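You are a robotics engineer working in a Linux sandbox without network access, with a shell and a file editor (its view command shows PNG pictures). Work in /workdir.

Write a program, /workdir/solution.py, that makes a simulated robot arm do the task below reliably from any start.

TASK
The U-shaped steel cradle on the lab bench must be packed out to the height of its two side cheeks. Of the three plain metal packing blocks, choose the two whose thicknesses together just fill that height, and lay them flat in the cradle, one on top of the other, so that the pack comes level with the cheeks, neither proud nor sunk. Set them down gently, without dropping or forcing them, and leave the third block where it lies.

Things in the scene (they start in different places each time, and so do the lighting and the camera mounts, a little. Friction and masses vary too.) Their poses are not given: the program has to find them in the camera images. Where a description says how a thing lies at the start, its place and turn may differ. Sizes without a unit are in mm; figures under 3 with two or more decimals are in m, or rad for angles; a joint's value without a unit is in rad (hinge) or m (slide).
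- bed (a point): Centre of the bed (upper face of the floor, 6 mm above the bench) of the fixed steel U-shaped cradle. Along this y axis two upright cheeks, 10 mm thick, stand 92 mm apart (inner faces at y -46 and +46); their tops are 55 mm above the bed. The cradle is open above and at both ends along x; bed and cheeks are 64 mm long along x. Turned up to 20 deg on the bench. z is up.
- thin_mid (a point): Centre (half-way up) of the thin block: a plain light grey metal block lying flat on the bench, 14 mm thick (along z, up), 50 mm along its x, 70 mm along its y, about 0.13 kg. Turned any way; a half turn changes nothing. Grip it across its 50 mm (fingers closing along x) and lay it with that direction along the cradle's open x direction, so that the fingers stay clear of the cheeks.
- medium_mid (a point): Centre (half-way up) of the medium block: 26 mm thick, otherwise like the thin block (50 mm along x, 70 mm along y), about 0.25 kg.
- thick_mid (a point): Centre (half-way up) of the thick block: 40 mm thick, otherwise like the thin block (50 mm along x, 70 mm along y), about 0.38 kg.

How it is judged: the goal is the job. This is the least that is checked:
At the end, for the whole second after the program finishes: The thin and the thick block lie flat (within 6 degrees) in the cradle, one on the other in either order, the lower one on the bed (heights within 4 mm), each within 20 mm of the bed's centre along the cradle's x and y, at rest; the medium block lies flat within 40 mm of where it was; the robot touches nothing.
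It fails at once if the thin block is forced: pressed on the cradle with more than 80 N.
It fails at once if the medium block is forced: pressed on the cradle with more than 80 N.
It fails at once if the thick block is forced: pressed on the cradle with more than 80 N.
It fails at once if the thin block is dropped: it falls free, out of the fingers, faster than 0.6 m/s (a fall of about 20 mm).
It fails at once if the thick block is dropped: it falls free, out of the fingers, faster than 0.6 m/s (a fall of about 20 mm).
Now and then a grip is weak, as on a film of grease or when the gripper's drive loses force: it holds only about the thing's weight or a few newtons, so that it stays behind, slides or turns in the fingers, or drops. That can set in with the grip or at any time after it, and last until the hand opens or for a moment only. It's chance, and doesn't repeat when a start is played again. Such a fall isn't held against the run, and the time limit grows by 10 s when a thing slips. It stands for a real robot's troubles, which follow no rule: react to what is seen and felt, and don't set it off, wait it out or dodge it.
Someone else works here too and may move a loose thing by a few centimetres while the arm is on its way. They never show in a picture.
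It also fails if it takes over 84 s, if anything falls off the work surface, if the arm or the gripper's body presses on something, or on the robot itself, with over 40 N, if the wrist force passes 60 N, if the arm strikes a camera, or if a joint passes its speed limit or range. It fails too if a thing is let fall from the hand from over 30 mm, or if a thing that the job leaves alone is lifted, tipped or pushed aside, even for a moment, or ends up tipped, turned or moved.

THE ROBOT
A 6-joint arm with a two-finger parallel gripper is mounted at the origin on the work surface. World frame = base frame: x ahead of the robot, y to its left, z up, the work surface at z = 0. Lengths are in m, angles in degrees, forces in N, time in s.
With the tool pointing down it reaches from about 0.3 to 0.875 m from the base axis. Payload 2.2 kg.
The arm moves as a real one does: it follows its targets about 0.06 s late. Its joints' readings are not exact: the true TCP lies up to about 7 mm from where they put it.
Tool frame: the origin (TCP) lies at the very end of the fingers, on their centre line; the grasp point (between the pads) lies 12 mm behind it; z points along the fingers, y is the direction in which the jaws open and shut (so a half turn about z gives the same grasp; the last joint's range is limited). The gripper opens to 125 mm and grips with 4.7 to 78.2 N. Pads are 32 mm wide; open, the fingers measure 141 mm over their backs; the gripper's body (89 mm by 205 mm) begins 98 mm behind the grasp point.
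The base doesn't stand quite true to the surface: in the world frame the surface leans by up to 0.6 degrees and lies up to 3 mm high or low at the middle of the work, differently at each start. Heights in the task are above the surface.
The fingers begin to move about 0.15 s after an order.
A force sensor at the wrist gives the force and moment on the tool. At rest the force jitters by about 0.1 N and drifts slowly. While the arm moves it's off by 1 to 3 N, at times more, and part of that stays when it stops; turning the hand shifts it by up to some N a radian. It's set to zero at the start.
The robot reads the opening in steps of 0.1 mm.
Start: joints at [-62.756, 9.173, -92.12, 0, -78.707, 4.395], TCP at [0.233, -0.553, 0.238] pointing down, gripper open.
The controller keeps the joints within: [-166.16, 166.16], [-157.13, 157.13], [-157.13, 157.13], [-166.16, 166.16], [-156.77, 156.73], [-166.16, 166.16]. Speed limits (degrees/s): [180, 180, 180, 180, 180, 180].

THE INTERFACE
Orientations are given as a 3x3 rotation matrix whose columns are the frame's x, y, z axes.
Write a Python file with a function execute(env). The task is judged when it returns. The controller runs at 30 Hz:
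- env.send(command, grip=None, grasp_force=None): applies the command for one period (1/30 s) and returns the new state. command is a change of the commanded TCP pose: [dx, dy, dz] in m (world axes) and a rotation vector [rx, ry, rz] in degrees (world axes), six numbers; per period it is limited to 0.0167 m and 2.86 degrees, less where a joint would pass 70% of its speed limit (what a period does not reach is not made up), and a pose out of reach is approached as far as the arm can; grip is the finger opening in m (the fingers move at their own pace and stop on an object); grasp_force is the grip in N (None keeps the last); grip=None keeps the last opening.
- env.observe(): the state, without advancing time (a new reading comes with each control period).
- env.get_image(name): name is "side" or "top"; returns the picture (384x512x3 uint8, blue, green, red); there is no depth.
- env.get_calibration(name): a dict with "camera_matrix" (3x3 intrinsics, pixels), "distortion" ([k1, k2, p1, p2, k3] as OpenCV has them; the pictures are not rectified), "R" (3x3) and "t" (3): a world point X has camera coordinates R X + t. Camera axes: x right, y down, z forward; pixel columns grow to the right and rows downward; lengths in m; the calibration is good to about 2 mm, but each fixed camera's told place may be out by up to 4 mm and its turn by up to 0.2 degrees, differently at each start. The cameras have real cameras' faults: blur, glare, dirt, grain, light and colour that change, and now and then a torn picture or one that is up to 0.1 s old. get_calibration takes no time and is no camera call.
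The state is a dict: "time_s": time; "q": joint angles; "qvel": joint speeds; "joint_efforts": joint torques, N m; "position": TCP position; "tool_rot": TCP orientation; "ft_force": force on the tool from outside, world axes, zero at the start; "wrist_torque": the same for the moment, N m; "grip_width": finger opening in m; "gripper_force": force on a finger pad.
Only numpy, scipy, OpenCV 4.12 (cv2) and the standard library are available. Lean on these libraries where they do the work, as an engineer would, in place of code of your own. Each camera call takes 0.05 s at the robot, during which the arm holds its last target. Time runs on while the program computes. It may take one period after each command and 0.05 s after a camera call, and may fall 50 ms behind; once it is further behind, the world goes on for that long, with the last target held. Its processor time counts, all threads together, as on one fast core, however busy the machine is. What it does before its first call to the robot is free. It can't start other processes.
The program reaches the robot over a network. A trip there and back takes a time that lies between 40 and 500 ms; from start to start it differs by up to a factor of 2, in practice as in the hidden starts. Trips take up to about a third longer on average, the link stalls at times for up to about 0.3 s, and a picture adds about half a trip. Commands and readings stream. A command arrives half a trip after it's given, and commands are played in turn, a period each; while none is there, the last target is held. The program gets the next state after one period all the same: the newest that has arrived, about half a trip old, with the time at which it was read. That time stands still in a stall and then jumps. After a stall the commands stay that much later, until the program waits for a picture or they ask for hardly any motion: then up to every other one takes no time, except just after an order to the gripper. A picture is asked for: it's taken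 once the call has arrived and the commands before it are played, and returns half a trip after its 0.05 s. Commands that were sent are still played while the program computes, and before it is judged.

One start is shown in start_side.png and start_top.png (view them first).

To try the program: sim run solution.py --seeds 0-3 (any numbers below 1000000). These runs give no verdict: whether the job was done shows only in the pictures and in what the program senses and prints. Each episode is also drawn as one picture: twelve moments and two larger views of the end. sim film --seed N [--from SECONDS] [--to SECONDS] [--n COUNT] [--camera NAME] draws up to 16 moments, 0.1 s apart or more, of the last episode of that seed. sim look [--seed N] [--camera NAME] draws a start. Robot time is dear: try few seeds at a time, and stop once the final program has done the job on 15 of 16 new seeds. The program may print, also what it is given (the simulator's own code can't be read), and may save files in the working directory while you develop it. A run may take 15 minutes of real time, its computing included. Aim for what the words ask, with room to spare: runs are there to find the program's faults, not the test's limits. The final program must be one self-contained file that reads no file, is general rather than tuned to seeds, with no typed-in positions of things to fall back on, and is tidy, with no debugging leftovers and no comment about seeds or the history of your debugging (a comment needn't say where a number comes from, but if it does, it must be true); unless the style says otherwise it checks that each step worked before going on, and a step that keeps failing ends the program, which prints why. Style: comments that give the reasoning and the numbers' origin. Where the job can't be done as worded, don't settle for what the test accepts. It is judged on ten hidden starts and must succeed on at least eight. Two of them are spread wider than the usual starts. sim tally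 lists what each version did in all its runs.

View /workdir/start_side.png

View /workdir/start_top.png

```bash
cd /workdir; ls -la; sim --help; sim run --help; sim look --help; sim film --help; python3 -c "import matplotlib; print('mpl')"; nproc
```

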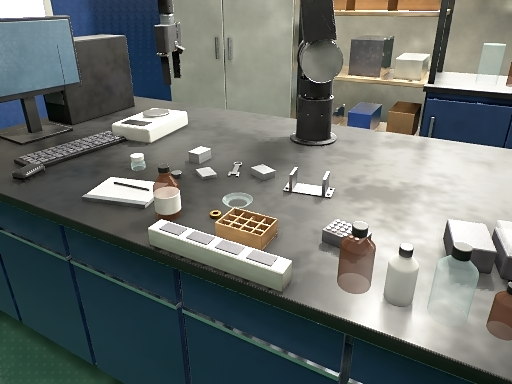

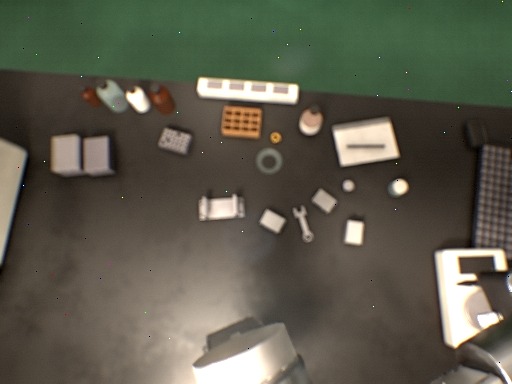

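```text
total 504
drwxr-xr-x  3 agent agent   4096 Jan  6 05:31 .
drwxr-xr-x 23 root  root    4096 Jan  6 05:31 ..
drwxr-xr-x  2 agent agent   4096 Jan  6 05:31 pics
-rw-r--r--  1 agent agent 242272 Jan  1  1970 start_side.png
-rw-r--r--  1 agent agent 258016 Jan  1  1970 start_top.png
usage: sim [-h] {run,look,film,tally} ...

positional arguments:
  {run,look,film,tally}

options:
  -h, --help            show this help message and exit
usage: sim run [-h] [--seeds SEEDS] [--film] program

positional arguments:
  program

options:
  -h, --help     show this help message and exit
  --seeds SEEDS
  --film
usage: sim look [-h] [--seed SEED] [--camera CAMERA]

options:
  -h, --help       show this help message and exit
  --seed SEED
  --camera CAMERA
usage: sim film [-h] [--seed SEED] [--from START] [--to STOP] [--n N]
                [--camera CAMERA]

options:
  -h, --help       show this help message and exit
  --seed SEED
  --from START
  --to STOP
  --n N
  --camera CAMERA
4
Traceback (most recent call last):
  File "<string>", line 1, in <module>
    import matplotlib; print('mpl')
    ^^^^^^^^^^^^^^^^^
ModuleNotFoundError: No module named 'matplotlib'
```

```bash
cd /workdir; mkdir -p data; cat > grab.py <<'E'
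import numpy as np, cv2, pickle, os, time
def execute(env):
    s=env.observe()
    d={'state':s,'cal':{n:env.get_calibration(n) for n in('side','top')},'img':{'side':[],'top':[]}}
    for i in range(4):
        for n in('side','top'):
            d['img'][n].append(env.get_image(n))
        print(env.observe()['time_s'])
    k=len(os.listdir('data'))
    pickle.dump(d,open(f'data/d{k}_{int(abs(d["cal"]["top"]["t"][0])*1e6)}.pkl','wb'))
    print(k,s,d['cal'])
E
time sim run grab.py --seeds 0-1; ls data pics; time sim look --seed 2; ls pics; sim tally
```

```text
seed 0: ran (3.67 s)
  peaks (forces smoothed over 0.04 s; joint_speed as a share of its limit): {'wrist_N': 0.17, 'joint_speed': 0.0}
  printed:
    0.5417
    1.1167
    1.675
    2.2917
    0 {'time_s': 0.0, 'q': array([-62.75092356,   9.1740851 , -92.12524323,   0.14554313,
           -78.73013375,   4.39435513]), 'qvel': array([ 0.07488992, -0.04511738, -0.10810556, -0.0756107 , -0.05428004,
            0.02720495]), 'joint_efforts': array([-1.32587434e-01, -4.35894179e+01,  3.41039696e+01, -1.89138137e+00,
            4.78387615e-02,  1.42636660e-03]), 'position': array([ 0.23382911, -0.55224244,  0.23827692]), 'tool_rot': array([[ 3.87938449e-01, -9.21683156e-01,  1.97960591e-03],
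           [-9.21685013e-01, -3.87935800e-01,  1.59722468e-03],
           [-7.04175078e-04, -2.44419797e-03, -9.99996765e-01]]), 'ft_force': array([0., 0., 0.]), 'wrist_torque': array([-7.94501187e-05, -1.11788855e-03,  6.76222411e-04]), 'gripper_force': 0.0, 'grip_width': 0.12500799999999998} {'side': {'camera_matrix': array([[393.712,   0.   , 253.036],
           [  0.   , 393.712, 173.66 ],
           [  0.   ,   0.   ,   1.   ]]), 'distortion': array([0., 0., 0., 0., 0.]), 'R': array([[-0.5014842 ,  0.86516559, -0.00145009],
           [ 0.34937883,  0.20097989, -0.91517294],
           [-0.7914847 , -0.4594514 , -0.40305878]]), 't': array([ 0.25401425, -0.13254943,  1.6683646 ])}, 'top': {'camera_matrix': array([[345.12      ,   0.        , 263.21733333],
           [  0.        , 344.74666667, 191.98      ],
           [  0.        ,   0.        ,   1.        ]]), 'distortion': array([-5.457e-02,  6.415e-02,  2.800e-04, -1.000e-05, -2.073e-02]), 'R': array([[ 0.0242999 , -0.99970286, -0.00192283],
           [-0.97942199, -0.02342136, -0.2004595 ],
           [ 0.2003549 ,  0.00675441, -0.9797001 ]]), 't': array([-0.00302401,  0.50996072,  1.10329957])}}
seed 1: ran (4.72 s)
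  peaks (forces smoothed over 0.04 s; joint_speed as a share of its limit): {'wrist_N': 0.8, 'joint_speed': 0.0}
  printed:
    0.7083
    1.55
    2.4333
    3.2917
    1 {'time_s': 0.0, 'q': array([-62.75611811,   9.52392335, -92.69199607,   0.13257344,
           -78.71208058,   4.3944724 ]), 'qvel': array([-0.08112561,  0.38746899, -0.65146844,  0.11989007, -0.09586555,
            0.0620079 ]), 'joint_efforts': array([ 2.80645059e-01, -3.93959483e+01,  3.00537387e+01, -1.77619563e+00,
           -8.41883459e-02,  5.71194950e-03]), 'position': array([ 0.23117942, -0.54740582,  0.22941584]), 'tool_rot': array([[ 0.38783203, -0.92171427, -0.00539655],
           [-0.92158554, -0.38786825,  0.01543751],
           [-0.01632212, -0.00101378, -0.99986627]]), 'ft_force': array([0., 0., 0.]), 'wrist_torque': array([0.01295696, 0.00863748, 0.00488233]), 'gripper_force': 0.0, 'grip_width': 0.12500799999999998} {'side': {'camera_matrix': array([[393.712,   0.   , 253.036],
           [  0.   , 393.712, 173.66 ],
           [  0.   ,   0.   ,   1.   ]]), 'distortion': array([0., 0., 0., 0., 0.]), 'R': array([[-4.84042710e-01,  8.75044300e-01, -3.58806049e-04],
           [ 3.28932269e-01,  1.81573378e-01, -9.26733333e-01],
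           [-8.10867571e-01, -4.48696537e-01, -3.75719577e-01]]), 't': array([ 0.23086146, -0.10890041,  1.68632273])}, 'top': {'camera_matrix': array([[345.12      ,   0.        , 263.21733333],
           [  0.        , 344.74666667, 191.98      ],
           [  0.        ,   0.        ,   1.        ]]), 'distortion': array([-5.457e-02,  6.415e-02,  2.800e-04, -1.000e-05, -2.073e-02]), 'R': array([[-0.12240298, -0.99247963,  0.00129948],
           [-0.97249351,  0.11967643, -0.19983474],
           [ 0.19817639, -0.0257241 , -0.97982875]]), 't': array([0.06234986, 0.5113085 , 1.08548284])}}
2 run
data:
d0_3024.pkl
d1_62349.pkl

pics:
picture: /workdir/pics/look_1.png
look_1.png
version 1, grab.py: 2 runs, on seeds 0-1; peak wrist force 1 N, highest fall 0 mm, largest shift of a thing to be left alone 0 mm
The program as it stands hasn't run.

real	0m4.039s
user	0m0.021s
sys	0m0.000s

real	0m1.275s
user	0m0.017s
sys	0m0.004s
```

View /workdir/pics/look_1.png

```bash
cd /workdir; cat > show.py <<'E'
import pickle,glob,cv2,numpy as np
rows=[]
for f in sorted(glob.glob('data/d*.pkl')):
    d=pickle.load(open(f,'rb'))
    a=cv2.resize(d['img']['top'][0][140:290,170:400],None,fx=4,fy=4,interpolation=cv2.INTER_CUBIC)
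    b=cv2.resize(d['img']['side'][0][100:250,140:370],None,fx=4,fy=4,interpolation=cv2.INTER_CUBIC)
    rows.append(np.hstack([a,b]))
cv2.imwrite('v.png',np.vstack(rows))
E
python3 show.py; python3 -c "
import cv2;print(cv2.imread('/workdir/pics/look_1.png').shape)"; ls pics
```

View /workdir/v.png

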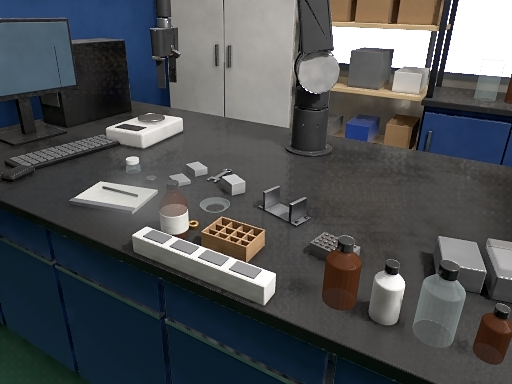

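```text
(384, 512, 3)
look_1.png
```

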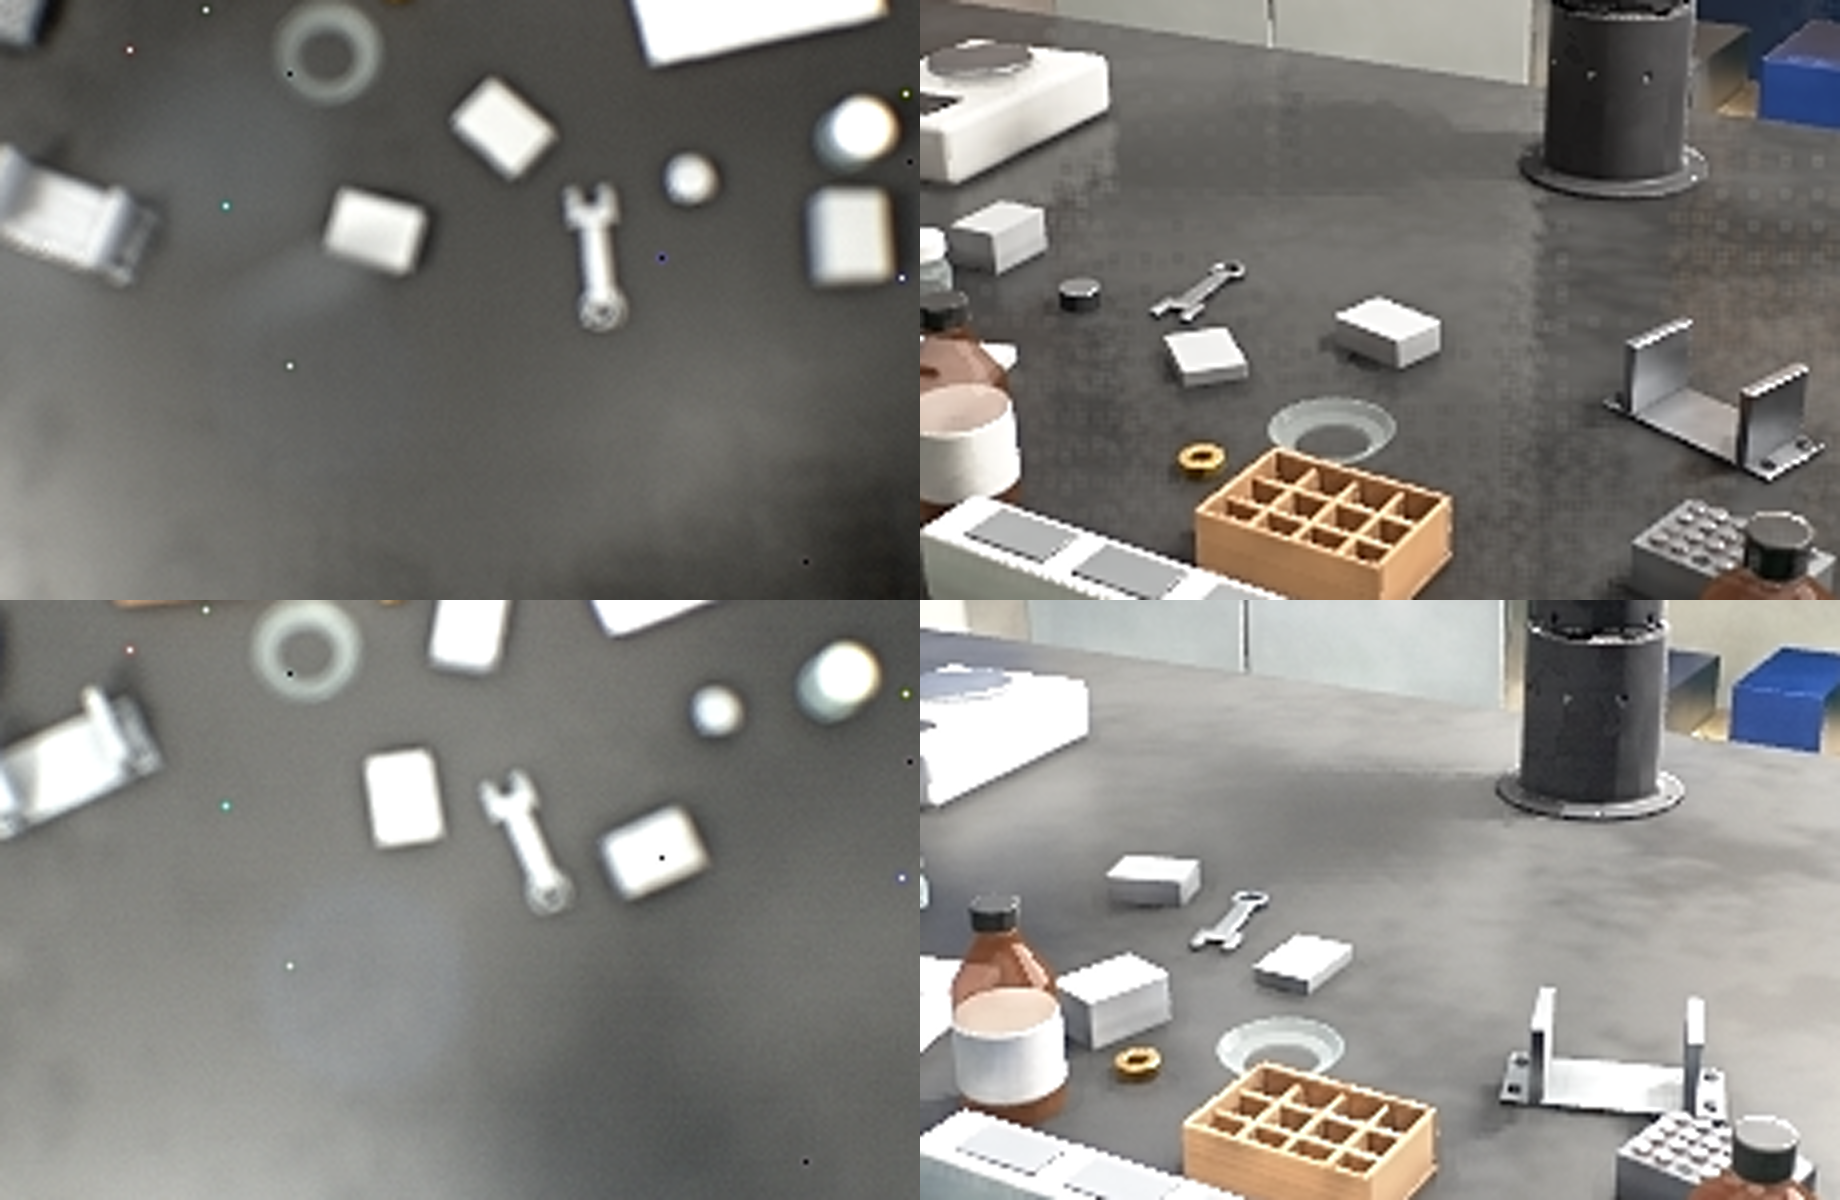

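```bash
cd /workdir; sed -i 's/range(4)/range(2)/; s/print(k,s,d\[.cal.\])/print(k,s["position"])/' grab.py; for s in 2 3 4 5 6 7 8 9 10 11 12 13; do sim run grab.py --seeds $s | tail -4|head -3|tr '\n' ' '; echo; done; ls data
cat > show.py <<'E'
import pickle,glob,cv2,numpy as np,re
fs=sorted(glob.glob('data/d*.pkl'),key=lambda f:int(re.findall(r'd(\d+)_',f)[0]))
for n,sl in(('top',np.s_[110:300,130:436]),('side',np.s_[90:250,110:416])):
    ims=[cv2.resize(pickle.load(open(f,'rb'))['img'][n][0][sl],None,fx=2,fy=2,interpolation=cv2.INTER_CUBIC) for f in fs[2:14]]
    cv2.imwrite(f'v_{n}.png',np.vstack([np.hstack(ims[i:i+3]) for i in range(0,12,3)]))
E
python3 show.py
```

View /workdir/v_top.png

View /workdir/v_side.png

```text
    0.6917     1.5333     2 [ 0.23353971 -0.55166167  0.23450573] 
    0.55     1.1667     3 [ 0.23363599 -0.55176392  0.23446992] 
    0.6917     1.4917     4 [ 0.23118146 -0.54739938  0.22941078] 
    0.7333     1.65     5 [ 0.23149245 -0.547742    0.23281831] 
    0.5583     1.4167     6 [ 0.2314099  -0.54778965  0.23282892] 
    0.7667     1.75     7 [ 0.23131814 -0.54733578  0.22941107] 
    0.5417     1.1917     8 [ 0.23120459 -0.54738812  0.22940756] 
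    0.675     1.5083     9 [ 0.23139084 -0.54781727  0.23284083] 
    0.5     1.1     10 [ 0.23147651 -0.54788001  0.23282217] 
    0.675     1.4583     11 [ 0.23147051 -0.54778233  0.23284089] 
    0.4667     1.0833     12 [ 0.23350623 -0.55168438  0.23445194] 
    0.575     1.2333     13 [ 0.23142701 -0.5477813   0.23282711] 
d0_3024.pkl
d10_12535.pkl
d11_29802.pkl
d12_16406.pkl
d13_30763.pkl
d1_62349.pkl
d2_40939.pkl
d3_1934.pkl
d4_14483.pkl
d5_2452.pkl
d6_11477.pkl
d7_28633.pkl
d8_1393.pkl
d9_36495.pkl
```

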